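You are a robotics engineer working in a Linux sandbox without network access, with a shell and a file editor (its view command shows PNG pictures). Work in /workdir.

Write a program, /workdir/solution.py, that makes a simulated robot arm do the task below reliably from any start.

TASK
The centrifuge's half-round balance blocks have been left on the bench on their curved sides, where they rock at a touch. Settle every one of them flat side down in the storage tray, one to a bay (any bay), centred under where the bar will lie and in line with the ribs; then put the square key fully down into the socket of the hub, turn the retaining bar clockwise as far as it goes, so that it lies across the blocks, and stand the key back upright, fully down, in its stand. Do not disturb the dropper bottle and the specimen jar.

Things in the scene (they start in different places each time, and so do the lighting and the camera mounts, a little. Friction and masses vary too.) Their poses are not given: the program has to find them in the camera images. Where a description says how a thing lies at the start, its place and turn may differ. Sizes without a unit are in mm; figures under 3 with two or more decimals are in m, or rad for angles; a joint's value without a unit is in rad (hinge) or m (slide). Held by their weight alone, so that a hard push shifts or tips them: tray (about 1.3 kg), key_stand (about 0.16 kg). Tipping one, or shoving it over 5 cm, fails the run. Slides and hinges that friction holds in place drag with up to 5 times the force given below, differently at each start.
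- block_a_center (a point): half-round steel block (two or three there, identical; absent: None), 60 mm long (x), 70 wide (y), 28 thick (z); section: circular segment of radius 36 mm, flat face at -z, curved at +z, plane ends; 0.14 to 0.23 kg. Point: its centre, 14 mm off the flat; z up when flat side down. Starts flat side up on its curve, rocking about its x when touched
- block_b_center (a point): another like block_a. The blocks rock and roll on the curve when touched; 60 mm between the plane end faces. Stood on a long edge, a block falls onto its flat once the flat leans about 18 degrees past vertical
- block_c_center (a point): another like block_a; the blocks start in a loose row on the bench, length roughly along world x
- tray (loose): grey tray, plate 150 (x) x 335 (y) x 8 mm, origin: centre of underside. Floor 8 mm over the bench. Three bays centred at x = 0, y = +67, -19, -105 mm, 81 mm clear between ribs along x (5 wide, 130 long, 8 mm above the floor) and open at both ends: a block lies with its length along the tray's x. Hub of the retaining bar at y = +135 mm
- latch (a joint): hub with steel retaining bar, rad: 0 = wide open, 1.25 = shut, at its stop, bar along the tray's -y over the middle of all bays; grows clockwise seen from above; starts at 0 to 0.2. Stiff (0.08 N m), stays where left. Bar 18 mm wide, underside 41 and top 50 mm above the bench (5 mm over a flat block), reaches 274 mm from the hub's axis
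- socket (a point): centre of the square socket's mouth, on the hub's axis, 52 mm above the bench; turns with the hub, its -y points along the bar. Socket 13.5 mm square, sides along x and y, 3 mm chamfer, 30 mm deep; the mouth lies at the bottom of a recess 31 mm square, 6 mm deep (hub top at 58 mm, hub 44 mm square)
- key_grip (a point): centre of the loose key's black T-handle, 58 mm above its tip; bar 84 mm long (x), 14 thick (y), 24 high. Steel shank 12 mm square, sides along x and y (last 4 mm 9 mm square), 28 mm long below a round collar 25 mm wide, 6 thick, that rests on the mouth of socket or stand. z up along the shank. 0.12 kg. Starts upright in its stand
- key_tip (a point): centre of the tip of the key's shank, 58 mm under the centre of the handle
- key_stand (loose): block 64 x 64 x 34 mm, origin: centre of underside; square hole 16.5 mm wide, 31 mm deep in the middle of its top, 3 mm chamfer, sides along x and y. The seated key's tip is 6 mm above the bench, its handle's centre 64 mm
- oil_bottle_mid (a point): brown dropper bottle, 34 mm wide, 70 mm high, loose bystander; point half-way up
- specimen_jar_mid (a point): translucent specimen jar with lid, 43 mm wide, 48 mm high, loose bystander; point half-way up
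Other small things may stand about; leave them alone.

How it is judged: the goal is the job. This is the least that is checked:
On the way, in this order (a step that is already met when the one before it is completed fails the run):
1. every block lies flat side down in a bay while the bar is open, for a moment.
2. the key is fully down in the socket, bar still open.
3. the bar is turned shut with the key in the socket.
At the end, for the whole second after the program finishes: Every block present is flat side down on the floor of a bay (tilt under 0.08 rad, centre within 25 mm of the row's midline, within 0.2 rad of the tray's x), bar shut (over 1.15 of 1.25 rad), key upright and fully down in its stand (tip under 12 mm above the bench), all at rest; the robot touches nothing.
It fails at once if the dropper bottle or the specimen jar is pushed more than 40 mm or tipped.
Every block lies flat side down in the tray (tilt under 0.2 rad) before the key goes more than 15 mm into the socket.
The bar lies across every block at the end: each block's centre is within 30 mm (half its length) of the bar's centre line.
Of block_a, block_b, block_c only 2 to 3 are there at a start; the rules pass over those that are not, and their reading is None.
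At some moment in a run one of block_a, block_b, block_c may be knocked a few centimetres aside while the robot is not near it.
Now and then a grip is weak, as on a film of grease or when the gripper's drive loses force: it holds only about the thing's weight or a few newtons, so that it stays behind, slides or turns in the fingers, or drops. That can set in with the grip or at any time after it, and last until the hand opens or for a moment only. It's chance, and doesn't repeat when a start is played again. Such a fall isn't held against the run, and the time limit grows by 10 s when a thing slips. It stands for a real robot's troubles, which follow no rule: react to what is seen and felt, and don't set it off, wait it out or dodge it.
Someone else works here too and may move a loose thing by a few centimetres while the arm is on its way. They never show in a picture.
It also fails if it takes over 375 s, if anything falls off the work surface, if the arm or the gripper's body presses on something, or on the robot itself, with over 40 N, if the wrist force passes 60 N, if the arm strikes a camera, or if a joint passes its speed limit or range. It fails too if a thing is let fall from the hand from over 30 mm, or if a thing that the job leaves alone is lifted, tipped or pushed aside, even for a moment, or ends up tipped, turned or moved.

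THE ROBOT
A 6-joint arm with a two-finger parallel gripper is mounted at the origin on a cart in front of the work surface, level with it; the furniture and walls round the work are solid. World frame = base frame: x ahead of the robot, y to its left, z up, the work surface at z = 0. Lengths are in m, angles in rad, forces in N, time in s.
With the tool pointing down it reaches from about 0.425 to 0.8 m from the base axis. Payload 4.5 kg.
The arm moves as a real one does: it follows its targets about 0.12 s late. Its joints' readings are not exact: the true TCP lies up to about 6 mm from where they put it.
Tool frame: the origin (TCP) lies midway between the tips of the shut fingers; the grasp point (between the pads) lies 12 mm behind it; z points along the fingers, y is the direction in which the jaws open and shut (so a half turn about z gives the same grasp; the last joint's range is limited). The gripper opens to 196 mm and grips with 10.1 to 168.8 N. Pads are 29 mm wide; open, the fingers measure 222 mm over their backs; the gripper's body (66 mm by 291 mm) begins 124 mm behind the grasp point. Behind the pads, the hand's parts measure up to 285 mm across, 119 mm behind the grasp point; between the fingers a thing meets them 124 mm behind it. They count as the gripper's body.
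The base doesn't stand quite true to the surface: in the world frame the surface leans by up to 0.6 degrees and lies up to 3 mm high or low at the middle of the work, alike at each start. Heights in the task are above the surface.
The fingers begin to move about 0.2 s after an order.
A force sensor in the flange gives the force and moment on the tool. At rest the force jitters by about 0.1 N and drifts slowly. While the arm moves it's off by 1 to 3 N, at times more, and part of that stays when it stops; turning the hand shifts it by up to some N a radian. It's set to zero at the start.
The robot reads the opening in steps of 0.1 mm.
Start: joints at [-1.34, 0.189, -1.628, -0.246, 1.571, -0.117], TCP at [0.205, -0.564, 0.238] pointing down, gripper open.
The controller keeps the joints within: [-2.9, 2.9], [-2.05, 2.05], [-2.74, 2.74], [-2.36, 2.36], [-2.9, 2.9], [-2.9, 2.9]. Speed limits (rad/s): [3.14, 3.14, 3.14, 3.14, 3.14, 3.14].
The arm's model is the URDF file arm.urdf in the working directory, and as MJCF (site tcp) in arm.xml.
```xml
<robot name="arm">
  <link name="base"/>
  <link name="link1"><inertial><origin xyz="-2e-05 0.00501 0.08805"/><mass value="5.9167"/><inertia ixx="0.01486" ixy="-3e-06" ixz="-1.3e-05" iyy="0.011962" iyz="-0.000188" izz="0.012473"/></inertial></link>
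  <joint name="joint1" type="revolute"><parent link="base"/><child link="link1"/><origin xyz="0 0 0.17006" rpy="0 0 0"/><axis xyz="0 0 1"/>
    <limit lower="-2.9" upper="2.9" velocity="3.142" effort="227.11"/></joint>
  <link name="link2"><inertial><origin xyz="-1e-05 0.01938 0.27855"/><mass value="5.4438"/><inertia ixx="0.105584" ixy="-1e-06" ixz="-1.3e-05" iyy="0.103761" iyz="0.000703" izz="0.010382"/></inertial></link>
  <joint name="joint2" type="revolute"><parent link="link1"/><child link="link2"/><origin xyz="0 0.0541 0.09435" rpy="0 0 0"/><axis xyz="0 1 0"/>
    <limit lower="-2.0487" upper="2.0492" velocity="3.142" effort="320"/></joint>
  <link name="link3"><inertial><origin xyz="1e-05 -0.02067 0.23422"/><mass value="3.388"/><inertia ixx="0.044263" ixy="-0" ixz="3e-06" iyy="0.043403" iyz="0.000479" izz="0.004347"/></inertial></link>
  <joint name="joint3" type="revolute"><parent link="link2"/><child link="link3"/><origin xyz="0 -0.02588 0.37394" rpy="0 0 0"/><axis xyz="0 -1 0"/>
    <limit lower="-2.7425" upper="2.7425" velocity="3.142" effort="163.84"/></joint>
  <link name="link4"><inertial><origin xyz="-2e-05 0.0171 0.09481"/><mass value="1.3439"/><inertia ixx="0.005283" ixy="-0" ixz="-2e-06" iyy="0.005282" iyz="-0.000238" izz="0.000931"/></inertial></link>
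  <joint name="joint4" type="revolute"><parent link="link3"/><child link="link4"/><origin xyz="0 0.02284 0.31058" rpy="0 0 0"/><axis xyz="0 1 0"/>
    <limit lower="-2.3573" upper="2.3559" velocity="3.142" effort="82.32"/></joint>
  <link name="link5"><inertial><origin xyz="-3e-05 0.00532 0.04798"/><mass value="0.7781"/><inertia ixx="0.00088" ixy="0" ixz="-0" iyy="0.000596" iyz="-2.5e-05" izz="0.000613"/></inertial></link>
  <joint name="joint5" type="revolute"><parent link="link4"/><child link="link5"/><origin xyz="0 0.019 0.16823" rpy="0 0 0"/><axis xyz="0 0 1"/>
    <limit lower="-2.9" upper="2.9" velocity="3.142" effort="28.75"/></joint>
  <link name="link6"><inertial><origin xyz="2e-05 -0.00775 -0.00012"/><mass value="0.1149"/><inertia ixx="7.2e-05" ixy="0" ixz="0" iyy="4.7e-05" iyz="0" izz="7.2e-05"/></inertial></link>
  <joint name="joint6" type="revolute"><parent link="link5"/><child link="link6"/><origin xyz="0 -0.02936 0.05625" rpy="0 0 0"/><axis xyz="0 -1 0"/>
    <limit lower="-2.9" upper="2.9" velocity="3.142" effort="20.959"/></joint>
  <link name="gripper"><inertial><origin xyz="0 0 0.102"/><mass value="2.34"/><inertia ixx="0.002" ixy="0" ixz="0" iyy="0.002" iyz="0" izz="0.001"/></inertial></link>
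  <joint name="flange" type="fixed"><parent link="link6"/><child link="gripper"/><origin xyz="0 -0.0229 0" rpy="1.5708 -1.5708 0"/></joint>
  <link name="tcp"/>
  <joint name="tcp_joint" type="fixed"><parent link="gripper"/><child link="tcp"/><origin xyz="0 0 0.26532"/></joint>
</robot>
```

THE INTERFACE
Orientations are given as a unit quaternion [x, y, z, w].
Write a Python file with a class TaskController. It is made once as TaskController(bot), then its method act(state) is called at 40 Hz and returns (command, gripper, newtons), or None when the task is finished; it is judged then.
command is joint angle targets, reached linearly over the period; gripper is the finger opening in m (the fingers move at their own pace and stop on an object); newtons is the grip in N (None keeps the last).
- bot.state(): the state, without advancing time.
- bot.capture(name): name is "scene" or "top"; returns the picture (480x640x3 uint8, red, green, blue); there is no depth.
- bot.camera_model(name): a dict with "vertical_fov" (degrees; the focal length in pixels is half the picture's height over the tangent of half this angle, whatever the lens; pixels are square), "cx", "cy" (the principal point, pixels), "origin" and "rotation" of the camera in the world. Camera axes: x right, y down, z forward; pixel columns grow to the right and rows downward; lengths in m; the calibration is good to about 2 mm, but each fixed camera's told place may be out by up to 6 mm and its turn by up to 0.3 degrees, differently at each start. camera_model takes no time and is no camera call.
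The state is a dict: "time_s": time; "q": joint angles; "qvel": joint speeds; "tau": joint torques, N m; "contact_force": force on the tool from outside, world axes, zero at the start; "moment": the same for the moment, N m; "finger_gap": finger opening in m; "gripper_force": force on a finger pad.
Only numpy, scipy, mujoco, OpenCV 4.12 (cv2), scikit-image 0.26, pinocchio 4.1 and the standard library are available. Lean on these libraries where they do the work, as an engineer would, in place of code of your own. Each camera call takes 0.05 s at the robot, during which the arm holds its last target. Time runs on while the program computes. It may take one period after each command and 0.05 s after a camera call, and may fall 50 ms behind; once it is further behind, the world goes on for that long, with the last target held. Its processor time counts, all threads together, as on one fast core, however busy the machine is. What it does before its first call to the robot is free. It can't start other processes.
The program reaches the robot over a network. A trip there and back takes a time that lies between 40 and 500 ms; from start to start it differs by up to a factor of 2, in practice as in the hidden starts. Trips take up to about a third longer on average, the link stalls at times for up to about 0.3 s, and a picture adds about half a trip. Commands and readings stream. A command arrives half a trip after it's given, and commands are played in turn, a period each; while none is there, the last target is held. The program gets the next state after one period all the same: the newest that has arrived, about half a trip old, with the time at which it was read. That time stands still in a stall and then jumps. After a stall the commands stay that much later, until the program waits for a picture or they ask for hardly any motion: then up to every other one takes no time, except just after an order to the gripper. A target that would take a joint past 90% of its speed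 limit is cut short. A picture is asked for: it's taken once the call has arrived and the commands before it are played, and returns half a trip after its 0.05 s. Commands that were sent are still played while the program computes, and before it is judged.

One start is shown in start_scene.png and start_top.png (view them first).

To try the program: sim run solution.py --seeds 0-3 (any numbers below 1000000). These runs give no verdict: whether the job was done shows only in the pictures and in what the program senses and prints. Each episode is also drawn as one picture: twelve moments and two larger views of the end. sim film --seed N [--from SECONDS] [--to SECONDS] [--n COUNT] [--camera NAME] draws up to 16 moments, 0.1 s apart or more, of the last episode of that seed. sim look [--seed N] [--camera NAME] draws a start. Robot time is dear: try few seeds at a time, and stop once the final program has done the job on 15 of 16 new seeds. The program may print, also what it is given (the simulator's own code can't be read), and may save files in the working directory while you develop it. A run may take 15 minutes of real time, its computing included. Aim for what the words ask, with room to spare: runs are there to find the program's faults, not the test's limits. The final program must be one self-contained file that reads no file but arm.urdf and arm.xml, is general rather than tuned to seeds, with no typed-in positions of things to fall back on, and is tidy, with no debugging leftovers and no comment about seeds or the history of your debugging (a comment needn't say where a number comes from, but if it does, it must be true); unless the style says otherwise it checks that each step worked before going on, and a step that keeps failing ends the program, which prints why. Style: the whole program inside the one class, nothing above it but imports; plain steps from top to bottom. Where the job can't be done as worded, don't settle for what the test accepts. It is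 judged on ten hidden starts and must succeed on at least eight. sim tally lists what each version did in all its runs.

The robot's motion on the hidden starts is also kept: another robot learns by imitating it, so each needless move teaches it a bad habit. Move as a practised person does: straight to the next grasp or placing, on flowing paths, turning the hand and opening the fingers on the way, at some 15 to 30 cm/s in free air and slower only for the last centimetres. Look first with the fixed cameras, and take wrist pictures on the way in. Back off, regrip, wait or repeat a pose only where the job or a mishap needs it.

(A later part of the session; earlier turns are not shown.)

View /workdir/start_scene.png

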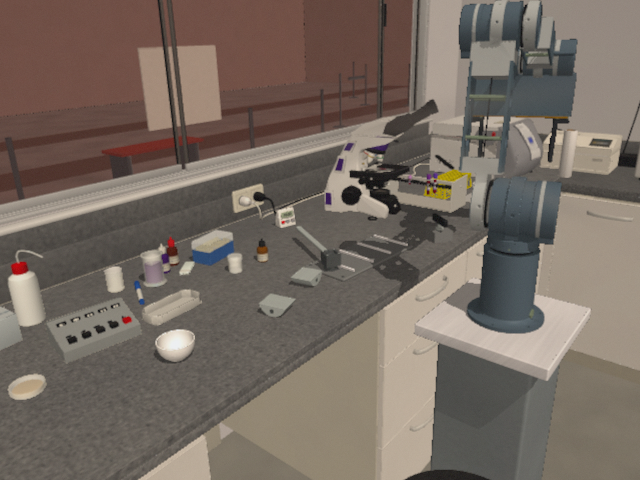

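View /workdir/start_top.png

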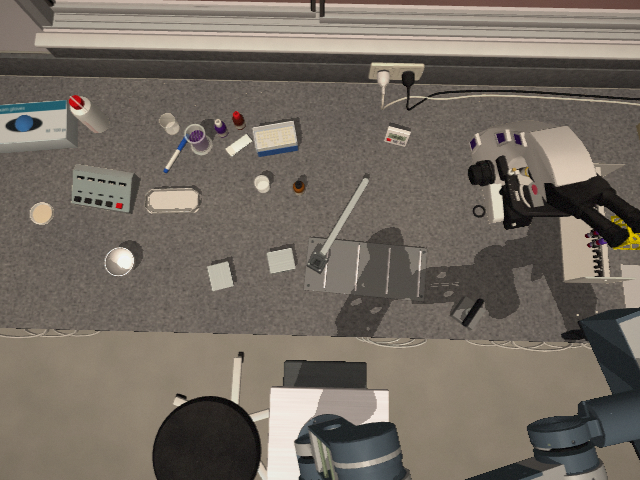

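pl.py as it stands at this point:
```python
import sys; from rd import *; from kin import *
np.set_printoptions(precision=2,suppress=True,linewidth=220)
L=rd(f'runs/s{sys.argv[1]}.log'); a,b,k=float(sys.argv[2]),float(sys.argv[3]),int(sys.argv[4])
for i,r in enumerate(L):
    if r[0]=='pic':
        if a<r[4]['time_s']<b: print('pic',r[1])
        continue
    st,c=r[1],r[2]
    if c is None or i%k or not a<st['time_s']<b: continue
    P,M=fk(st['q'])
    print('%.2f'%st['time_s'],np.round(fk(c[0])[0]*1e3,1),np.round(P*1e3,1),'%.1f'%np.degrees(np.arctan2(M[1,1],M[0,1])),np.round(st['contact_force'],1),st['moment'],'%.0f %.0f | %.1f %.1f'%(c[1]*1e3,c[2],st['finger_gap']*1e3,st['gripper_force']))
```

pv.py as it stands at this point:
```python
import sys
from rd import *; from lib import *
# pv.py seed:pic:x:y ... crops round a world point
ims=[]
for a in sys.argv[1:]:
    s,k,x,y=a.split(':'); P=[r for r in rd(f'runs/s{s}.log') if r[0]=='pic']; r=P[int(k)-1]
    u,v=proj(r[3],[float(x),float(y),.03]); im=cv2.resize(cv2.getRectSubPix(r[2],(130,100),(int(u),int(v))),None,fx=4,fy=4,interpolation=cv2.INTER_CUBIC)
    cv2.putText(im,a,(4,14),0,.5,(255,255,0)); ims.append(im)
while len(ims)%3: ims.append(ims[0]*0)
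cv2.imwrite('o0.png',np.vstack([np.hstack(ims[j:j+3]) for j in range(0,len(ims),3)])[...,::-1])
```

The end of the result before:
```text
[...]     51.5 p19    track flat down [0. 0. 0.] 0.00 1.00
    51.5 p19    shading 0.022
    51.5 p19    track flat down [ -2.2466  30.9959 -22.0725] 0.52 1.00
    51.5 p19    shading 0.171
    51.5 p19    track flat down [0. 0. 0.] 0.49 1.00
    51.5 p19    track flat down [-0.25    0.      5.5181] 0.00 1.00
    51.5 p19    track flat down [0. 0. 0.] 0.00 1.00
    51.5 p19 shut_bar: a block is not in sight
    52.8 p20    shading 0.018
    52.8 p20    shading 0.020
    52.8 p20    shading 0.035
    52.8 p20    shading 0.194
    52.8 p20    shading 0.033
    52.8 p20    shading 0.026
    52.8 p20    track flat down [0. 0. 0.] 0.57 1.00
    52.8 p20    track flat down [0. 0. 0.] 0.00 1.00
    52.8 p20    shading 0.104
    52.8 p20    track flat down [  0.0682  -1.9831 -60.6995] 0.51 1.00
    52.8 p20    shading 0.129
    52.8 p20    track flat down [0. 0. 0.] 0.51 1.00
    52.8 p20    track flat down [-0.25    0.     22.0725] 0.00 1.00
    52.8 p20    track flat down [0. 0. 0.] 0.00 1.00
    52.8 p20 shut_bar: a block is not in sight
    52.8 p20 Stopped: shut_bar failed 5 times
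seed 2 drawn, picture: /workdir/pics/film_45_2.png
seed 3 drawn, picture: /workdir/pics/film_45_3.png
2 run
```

```bash
cd /workdir; python3 pl.py 2 39 49.2 4; grep -E "track (tray|key)" out.txt | head -12; python3 pv.py 2:1:.5:-.28 2:7:.5:-.28 2:14:.5:-.28 2:11:.42:-.3 2:13:.55:-.15 2:12:.6:-.2 3:17:.58:-.15 3:16:.42:-.27 3:13:.58:-.15
```

View /workdir/o0.png

```text
pic top
pic scene
39.75 [ 357.1 -344.2   90.5] [ 357.1 -344.3   92.2] -127.3 [ 1.1  0.8 -0. ] [-0.   -0.01 -0.  ] 50 10 | 50.0 0.0
39.87 [ 357.1 -344.2   84. ] [ 357.1 -344.3   92.2] -127.3 [ 0.3  0.5 -0.2] [ 0.    0.   -0.01] 50 10 | 50.0 0.0
39.97 [ 357.  -344.1   76. ] [ 357.1 -344.3   92.1] -127.3 [ 0.1  0.5 -0.2] [-0.01  0.    0.  ] 50 10 | 50.0 0.0
40.07 [ 357. -344.   68.] [ 357.2 -344.4   92.1] -127.3 [0.1 0.6 0.9] [-0.    0.02 -0.01] 50 10 | 50.0 0.0
40.17 [ 356.9 -344.    60.6] [ 357.4 -344.6   89.4] -127.3 [0.1 0.4 1. ] [-0.01 -0.01 -0.  ] 50 10 | 50.0 0.0
40.23 [ 356.9 -343.9   58. ] [ 357.3 -344.5   85.1] -127.3 [0.4 0.8 1.1] [-0.02  0.01  0.  ] 50 10 | 50.0 0.0
40.35 [ 356.9 -343.9   58. ] [ 357.  -344.1   76.1] -127.3 [0.1 0.7 0.2] [-0.01  0.01 -0.02] 2 30 | 50.0 0.0
40.46 [ 356.9 -343.9   58. ] [ 356.9 -344.    67.7] -127.3 [-0.1  1.8 -0.2] [-0.02 -0.   -0.01] 2 30 | 50.0 0.0
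40.56 [ 356.9 -343.9   58. ] [ 356.7 -343.7   61. ] -127.3 [ 0.1  0.5 -1. ] [-0.02  0.   -0.02] 2 30 | 50.0 0.0
40.66 [ 356.9 -343.9   58. ] [ 356.7 -343.7   58.4] -127.3 [ 0.2  1.4 -0.8] [-0.02  0.   -0.01] 2 30 | 50.0 0.0
40.76 [ 356.9 -343.9   58. ] [ 356.9 -343.9   58.1] -127.3 [0.  1.5 0.4] [-0.02  0.01 -0.  ] 2 30 | 50.0 0.0
40.81 [ 356.9 -343.9   58. ] [ 356.9 -344.    58.2] -127.3 [0.1 1.1 0.2] [-0.01 -0.   -0.01] 2 30 | 50.0 0.0
40.96 [ 356.9 -343.9   58. ] [ 357.  -344.    58.2] -127.3 [0.2 0.8 0.3] [-0.02 -0.   -0.02] 2 30 | 27.7 0.0
41.03 [ 356.9 -343.9   58. ] [ 357.  -344.    58.1] -127.3 [-0.2  1.3  0.9] [ 0.06  0.03 -0.02] 2 30 | 13.8 29.7
41.17 [ 356.9 -343.9   58.6] [ 357.  -344.    58.1] -127.3 [-0.2  0.9  0.9] [ 0.02  0.07 -0.  ] 2 30 | 13.8 29.9
41.26 [ 356.9 -344.    61.9] [ 357.  -344.    58.1] -127.3 [0.1 1.1 0.7] [ 0.04  0.06 -0.02] 2 30 | 13.8 29.9
41.36 [ 357.  -344.1   69.5] [ 357.  -344.    58.1] -127.3 [-0.8  1.6  2. ] [ 0.13  0.19 -0.  ] 2 30 | 13.8 29.9
41.46 [ 357.4 -343.9   80.5] [ 357.  -344.    58.1] -127.3 [-0.5  1.7  2. ] [0.13 0.19 0.  ] 2 30 | 13.8 29.9
41.55 [ 360.5 -341.2   92.5] [ 356.8 -343.7   58.1] -127.3 [ 1.  -0.5  0.5] [-0.12 -0.09 -0.01] 2 30 | 13.8 29.9
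41.64 [ 370.1 -333.2  103.4] [ 356.1 -342.8   59.6] -127.3 [ 0.1  1.1 -2.8] [ 0.03  0.03 -0.02] 2 30 | 13.8 29.9
41.77 [ 386.4 -319.3  111.7] [ 356.5 -343.4   68.2] -127.3 [-0.8  1.1 -3. ] [-0.01 -0.02 -0.02] 2 30 | 13.8 29.9
41.87 [ 406.  -302.5  117.5] [ 357.  -343.5   78.5] -127.3 [-1.8  0.1 -3.2] [-0.08  0.09 -0.02] 2 30 | 13.8 29.9
41.95 [ 426.1 -285.1  121.9] [ 359.3 -341.9   88.2] -127.3 [-1.   0.1 -1.5] [-0.14  0.17 -0.01] 2 30 | 13.8 29.9
42.07 [ 446.3 -267.6  125.5] [ 369.2 -334.   101.1] -127.2 [-3.3  0.3 -0.6] [-0.17  0.18 -0.01] 2 30 | 13.8 29.9
42.16 [ 466.6 -250.1  128.4] [ 382.8 -322.7  109.2] -127.0 [-0.7 -0.6 -0.9] [-0.11  0.12 -0.  ] 2 30 | 13.8 29.9
42.23 [ 487.  -232.5  130.8] [ 396.4 -311.1  114.2] -126.9 [ 0.1  0.3 -0.5] [-0.06  0.06 -0.  ] 2 30 | 13.8 29.9
42.33 [ 507.3 -214.9  132.5] [ 416.2 -294.3  120. ] -126.6 [ 0.3 -0.1  0.9] [-0.01  0.   -0.02] 2 30 | 13.8 29.9
42.44 [ 527.4 -197.5  132.8] [ 438.  -275.6  124.6] -126.4 [-0.8  0.4 -0.7] [ 0.01  0.   -0.01] 2 30 | 13.8 29.9
42.54 [ 544.4 -182.5  131.2] [ 458.3 -258.1  127.9] -126.1 [ 0.2  0.  -0.4] [-0.    0.02 -0.02] 2 30 | 13.8 29.9
42.67 [ 554.8 -173.2  128.7] [ 483.7 -236.2  131.1] -125.8 [-0.5 -1.8 -1.7] [ 0.   -0.01 -0.02] 2 30 | 13.8 29.9
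42.73 [ 558.4 -169.9  127.3] [ 495.6 -225.9  132.3] -125.7 [-1.5  1.  -2.1] [-0.01  0.01 -0.02] 2 30 | 13.8 29.9
42.84 [ 558.8 -169.5  127. ] [ 519.1 -205.6  133.4] -125.4 [ 0.7  1.4 -0.3] [ 0.04 -0.07 -0.01] 2 30 | 13.8 29.9
42.95 [ 558.8 -169.5  127. ] [ 538.5 -188.6  132.5] -125.1 [ 2.7  1.  -0.4] [ 0.14 -0.17 -0.02] 2 30 | 13.8 29.9
pic top
pic scene
43.80 [ 558.8 -169.5  126.9] [ 558.8 -169.5  127. ] -124.9 [-0.   0.8 -1.4] [-0.01  0.01 -0.01] 2 12 | 13.8 29.9
43.80 [ 558.8 -169.5  124.4] [ 558.8 -169.5  127. ] -124.9 [-0.   0.8 -1.4] [-0.01  0.01 -0.01] 2 12 | 13.8 29.9
44.00 [ 558.9 -169.5  119.5] [ 558.8 -169.5  127. ] -124.9 [-0.   0.3 -1.3] [-0.01  0.02 -0.  ] 2 12 | 13.8 29.9
44.10 [ 558.9 -169.5  114.5] [ 558.8 -169.5  127. ] -124.9 [ 0.   0.7 -1. ] [-0.02  0.01  0.  ] 2 12 | 13.8 29.9
44.23 [ 558.9 -169.4  109.8] [ 558.9 -169.6  127. ] -124.9 [-0.3  0.8 -1.7] [ 0.    0.02 -0.01] 2 12 | 13.9 12.1
44.31 [ 558.9 -169.4  108. ] [ 559.5 -169.8  126.6] -124.9 [-0.2  0.5  0.1] [-0.   -0.03 -0.01] 2 12 | 13.9 12.1
44.43 [ 558.9 -169.4  108. ] [ 559.4 -169.8  121.8] -124.9 [-0.2  1.5 -0.5] [-0.01  0.02 -0.  ] 2 12 | 13.9 12.1
44.52 [ 558.9 -169.4  107.8] [ 559.1 -169.6  117.4] -124.9 [-0.7  0.6 -0.8] [-0.    0.02 -0.02] 2 12 | 13.9 12.1
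44.63 [ 558.9 -169.4  107. ] [ 558.9 -169.5  111.6] -124.9 [ 0.2  1.3 -1.6] [-0.02  0.02 -0.01] 2 12 | 13.9 12.1
44.73 [ 558.9 -169.4  106.1] [ 558.8 -169.4  108.7] -124.9 [ 0.3  1.6 -1.4] [-0.02  0.02 -0.  ] 2 12 | 13.9 12.1
44.79 [ 558.9 -169.4  105.1] [ 558.8 -169.4  108.2] -124.9 [ 0.3  1.4 -0.9] [-0.02  0.02 -0.01] 2 12 | 13.9 12.1
44.92 [ 558.9 -169.4  104.1] [ 559.  -169.5  107.9] -124.9 [-0.   0.9 -0.3] [-0.02 -0.   -0.01] 2 12 | 13.9 12.1
45.02 [ 558.9 -169.4  103.1] [ 559.  -169.5  107.1] -124.9 [ 0.1  1.  -1.3] [-0.02  0.   -0.02] 2 12 | 13.9 12.1
45.10 [ 558.9 -169.4  102.1] [ 559.  -169.4  106.5] -124.9 [ 0.   1.4 -0.7] [-0.02  0.01 -0.  ] 2 12 | 13.9 12.1
45.23 [ 558.9 -169.4  101.1] [ 558.9 -169.4  105.3] -124.9 [-0.5  0.7 -0.4] [-0.02  0.01 -0.  ] 2 12 | 13.9 12.1
45.33 [ 558.9 -169.4  100.1] [ 558.9 -169.4  104.3] -124.9 [-0.4  1.2 -0.8] [-0.01  0.02  0.  ] 2 12 | 13.9 12.1
45.43 [ 558.9 -169.4   99.1] [ 558.9 -169.4  103.3] -124.9 [-0.1  1.3 -0.8] [-0.01  0.01 -0.01] 2 12 | 13.9 12.1
45.49 [ 558.9 -169.4   98.1] [ 558.9 -169.4  102.7] -124.9 [ 0.2  1.1 -1.2] [-0.01 -0.01 -0.01] 2 12 | 13.9 12.1
45.59 [ 558.9 -169.4   97.1] [ 558.9 -169.4  101.7] -124.9 [ 0.3  0.5 -1.2] [-0.02  0.02  0.  ] 2 12 | 13.9 12.1
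45.73 [ 558.9 -169.4   96.1] [ 559.4 -169.6  101. ] -124.9 [-0.8  1.   4.9] [0.19 0.38 0.  ] 2 12 | 13.9 12.1
45.77 [ 558.9 -169.4   95.8] [ 559.6 -169.7  101. ] -124.9 [-1.7  1.4  7.3] [ 0.25  0.5  -0.  ] 2 12 | 13.9 12.1
45.92 [ 558.8 -169.4   95.8] [ 560.3 -170.   100.8] -124.9 [-3.6  2.6 13.8] [ 0.51  1.09 -0.01] 2 12 | 13.9 12.1
46.02 [ 558.7 -169.4   95.8] [ 561.  -170.3  100.6] -124.9 [-3.8  2.3 17.6] [ 0.34  1.08 -0.01] 2 12 | 13.9 12.1
46.12 [ 558.6 -169.3   95.8] [ 561.5 -170.7  100.4] -124.9 [-3.4  1.7 20.1] [ 0.22  1.01 -0.  ] 2 12 | 13.9 12.1
46.21 [ 558.5 -169.3   95.8] [ 562.  -170.9  100.1] -124.9 [-2.6  1.6 21.6] [ 0.09  0.91 -0.01] 2 12 | 13.9 12.1
46.30 [ 558.6 -169.3   96. ] [ 562.1 -171.   100.1] -124.9 [-2.8  1.2 21.7] [ 0.11  0.91 -0.01] 2 12 | 13.9 12.1
46.42 [ 559.3 -169.7   97.6] [ 562.1 -171.   100.1] -124.9 [-3.3  1.5 23. ] [ 0.11  0.95 -0.01] 2 12 | 13.9 12.1
46.52 [ 560.4 -170.2  100.2] [ 562.1 -171.   100. ] -124.9 [-3.4  1.4 23.7] [ 0.11  0.95 -0.01] 2 12 | 13.9 12.1
46.62 [ 561.7 -170.7  102.8] [ 562.1 -171.   100. ] -124.9 [-3.5  1.7 24. ] [ 0.12  0.94 -0.01] 2 12 | 13.9 12.1
46.73 [ 563.7 -170.3  104. ] [ 562.1 -171.   100. ] -124.9 [-3.2  1.7 23.7] [0.09 0.91 0.  ] 2 12 | 13.9 12.1
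46.83 [ 565.6 -169.6  104.1] [ 561.9 -170.9  100.3] -124.9 [ 0.7 -0.4 12.5] [-0.45 -0.38 -0.01] 2 12 | 13.9 12.1
46.93 [ 565.9 -169.4  104.1] [ 561.4 -170.7  100.5] -124.9 [1.8 0.2 3. ] [-0.15 -0.28 -0.  ] 2 12 | 13.9 12.1
47.03 [ 565.9 -169.4  104.1] [ 560.9 -170.4  100.9] -124.9 [-0.1  0.7 -1.7] [-0.03  0.06 -0.  ] 2 12 | 13.9 12.1
47.12 [ 565.9 -169.4  103.9] [ 562.3 -170.3  102.4] -124.9 [-1.3 -0.1 -2.3] [-0.53  0.46 -0.  ] 2 12 | 13.9 12.1
47.19 [ 565.8 -169.5  103.5] [ 563.7 -170.6  103.6] -124.9 [-3.2 -1.4 -2.6] [-0.69  1.05 -0.  ] 2 12 | 13.9 12.1
47.29 [ 565.8 -169.5  103.1] [ 564.8 -170.2  103.9] -124.9 [-2.6 -1.2 -2.7] [-0.73  0.91 -0.01] 2 12 | 13.9 12.1
47.43 [ 565.7 -169.6  102.7] [ 565.3 -170.   103.9] -124.9 [-2.8 -1.5 -1.5] [-0.83  0.98 -0.02] 2 12 | 13.9 12.1
47.52 [ 565.6 -169.6  102.3] [ 565.4 -170.   103.8] -124.9 [-3.5 -2.  -0.1] [-0.98  1.05 -0.01] 2 12 | 13.9 12.1
47.62 [ 565.5 -169.7  101.9] [ 565.6 -169.9  103.6] -124.9 [-3.9 -1.5 -0.4] [-0.91  1.31 -0.01] 2 12 | 13.9 12.2
47.73 [ 565.4 -169.8  101.5] [ 566.  -169.8  103.6] -124.9 [-3.4 -1.5 -0.5] [-0.88  1.13 -0.01] 2 12 | 13.9 12.2
47.82 [ 565.3 -169.9  101.1] [ 566.2 -169.8  103.5] -124.9 [-4.  -2.1  0.4] [-0.88  1.13 -0.02] 2 12 | 13.9 12.2
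47.91 [ 565.2 -170.   100.7] [ 566.  -169.8  103. ] -124.9 [-3.  -1.9 -0.1] [-1.04  0.98 -0.02] 2 12 | 13.9 12.2
48.02 [ 565.1 -170.1  100.3] [ 565.9 -169.7  102.4] -124.9 [-2.  -2.8 -0.2] [-1.17  0.82 -0.01] 2 12 | 13.9 12.2
48.13 [ 565.1 -170.2   99.9] [ 565.7 -169.6  101.9] -124.9 [-2.  -2.6 -0.4] [-1.22  0.76 -0.01] 2 12 | 13.9 12.2
48.23 [ 565.  -170.3   99.5] [ 565.6 -169.6  101.4] -124.9 [-1.7 -2.5 -0. ] [-1.17  0.75 -0.01] 2 12 | 13.9 12.2
48.33 [ 565.  -170.3   99.1] [ 565.4 -169.6  100.9] -124.9 [-1.4 -2.2 -0.5] [-1.04  0.71 -0.01] 2 12 | 13.9 12.1
48.42 [ 564.9 -170.4   98.7] [ 565.5 -169.7  100.7] -124.9 [-2.  -1.1  2.4] [-0.81  0.98 -0.01] 2 12 | 13.9 12.1
48.51 [ 564.9 -170.4   98.5] [ 565.6 -169.9  100.6] -124.9 [-3.2 -0.9  5.5] [-0.58  1.2  -0.01] 2 12 | 13.9 12.1
48.61 [ 564.8 -170.5   98.5] [ 565.8 -170.1  100.6] -124.9 [-3.7  0.   7.5] [-0.4   1.42  0.  ] 2 12 | 13.9 12.1
48.73 [ 564.7 -170.5   98.5] [ 566.1 -170.2  100.5] -124.9 [-4.6  0.4 10.4] [-0.21  1.47  0.  ] 2 12 | 13.9 12.1
48.83 [ 564.5 -170.5   98.5] [ 566.3 -170.3  100.4] -124.9 [-4.1  0.6 11.7] [-0.14  1.45 -0.  ] 2 12 | 13.9 12.1
48.93 [ 564.4 -170.5   98.5] [ 566.5 -170.4  100.4] -124.9 [-4.3  1.1 12. ] [-0.12  1.49 -0.  ] 2 12 | 13.9 12.2
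49.01 [ 564.4 -170.5   98.6] [ 566.4 -170.4  100.4] -124.9 [-4.5  0.8 13.2] [-0.07  1.51 -0.01] 2 12 | 13.9 12.1
49.13 [ 564.6 -170.5   99.2] [ 566.4 -170.4  100.4] -124.9 [-4.   1.  13.7] [-0.07  1.41  0.01] 2 12 | 13.9 12.1
    4.9 p3    track tray [-1.25    0.      4.9632] 0.63 0.63
    4.9 p3    track key [ 0.25    0.     -5.8714] 0.81 1.00
    15.2 p5    track tray [18.0044 -9.0646 -5.9558] 0.60 0.80
    17.2 p6    track tray [0. 0. 0.] 0.61 0.84
    23.5 p7    track tray [0.     0.     0.9926] 0.62 1.00
    23.5 p7    track key [-0.25    0.      5.8714] 0.80 1.00
    34.9 p9    track tray [-0.25    0.     -0.9926] 0.58 0.65
    38.7 p10    track tray [-0.25  0.25  0.  ] 0.61 0.87
    77.5 p15    track tray [-0.75    0.25    2.9859] 0.67 0.73
    78.5 p16    track tray [-0.75    0.      3.9812] 0.71 0.38
    85.4 p18    track tray [-1.25    0.25    3.9812] 0.67 0.73
    86.4 p19    track tray [-0.5     0.      2.9859] 0.70 0.38
```

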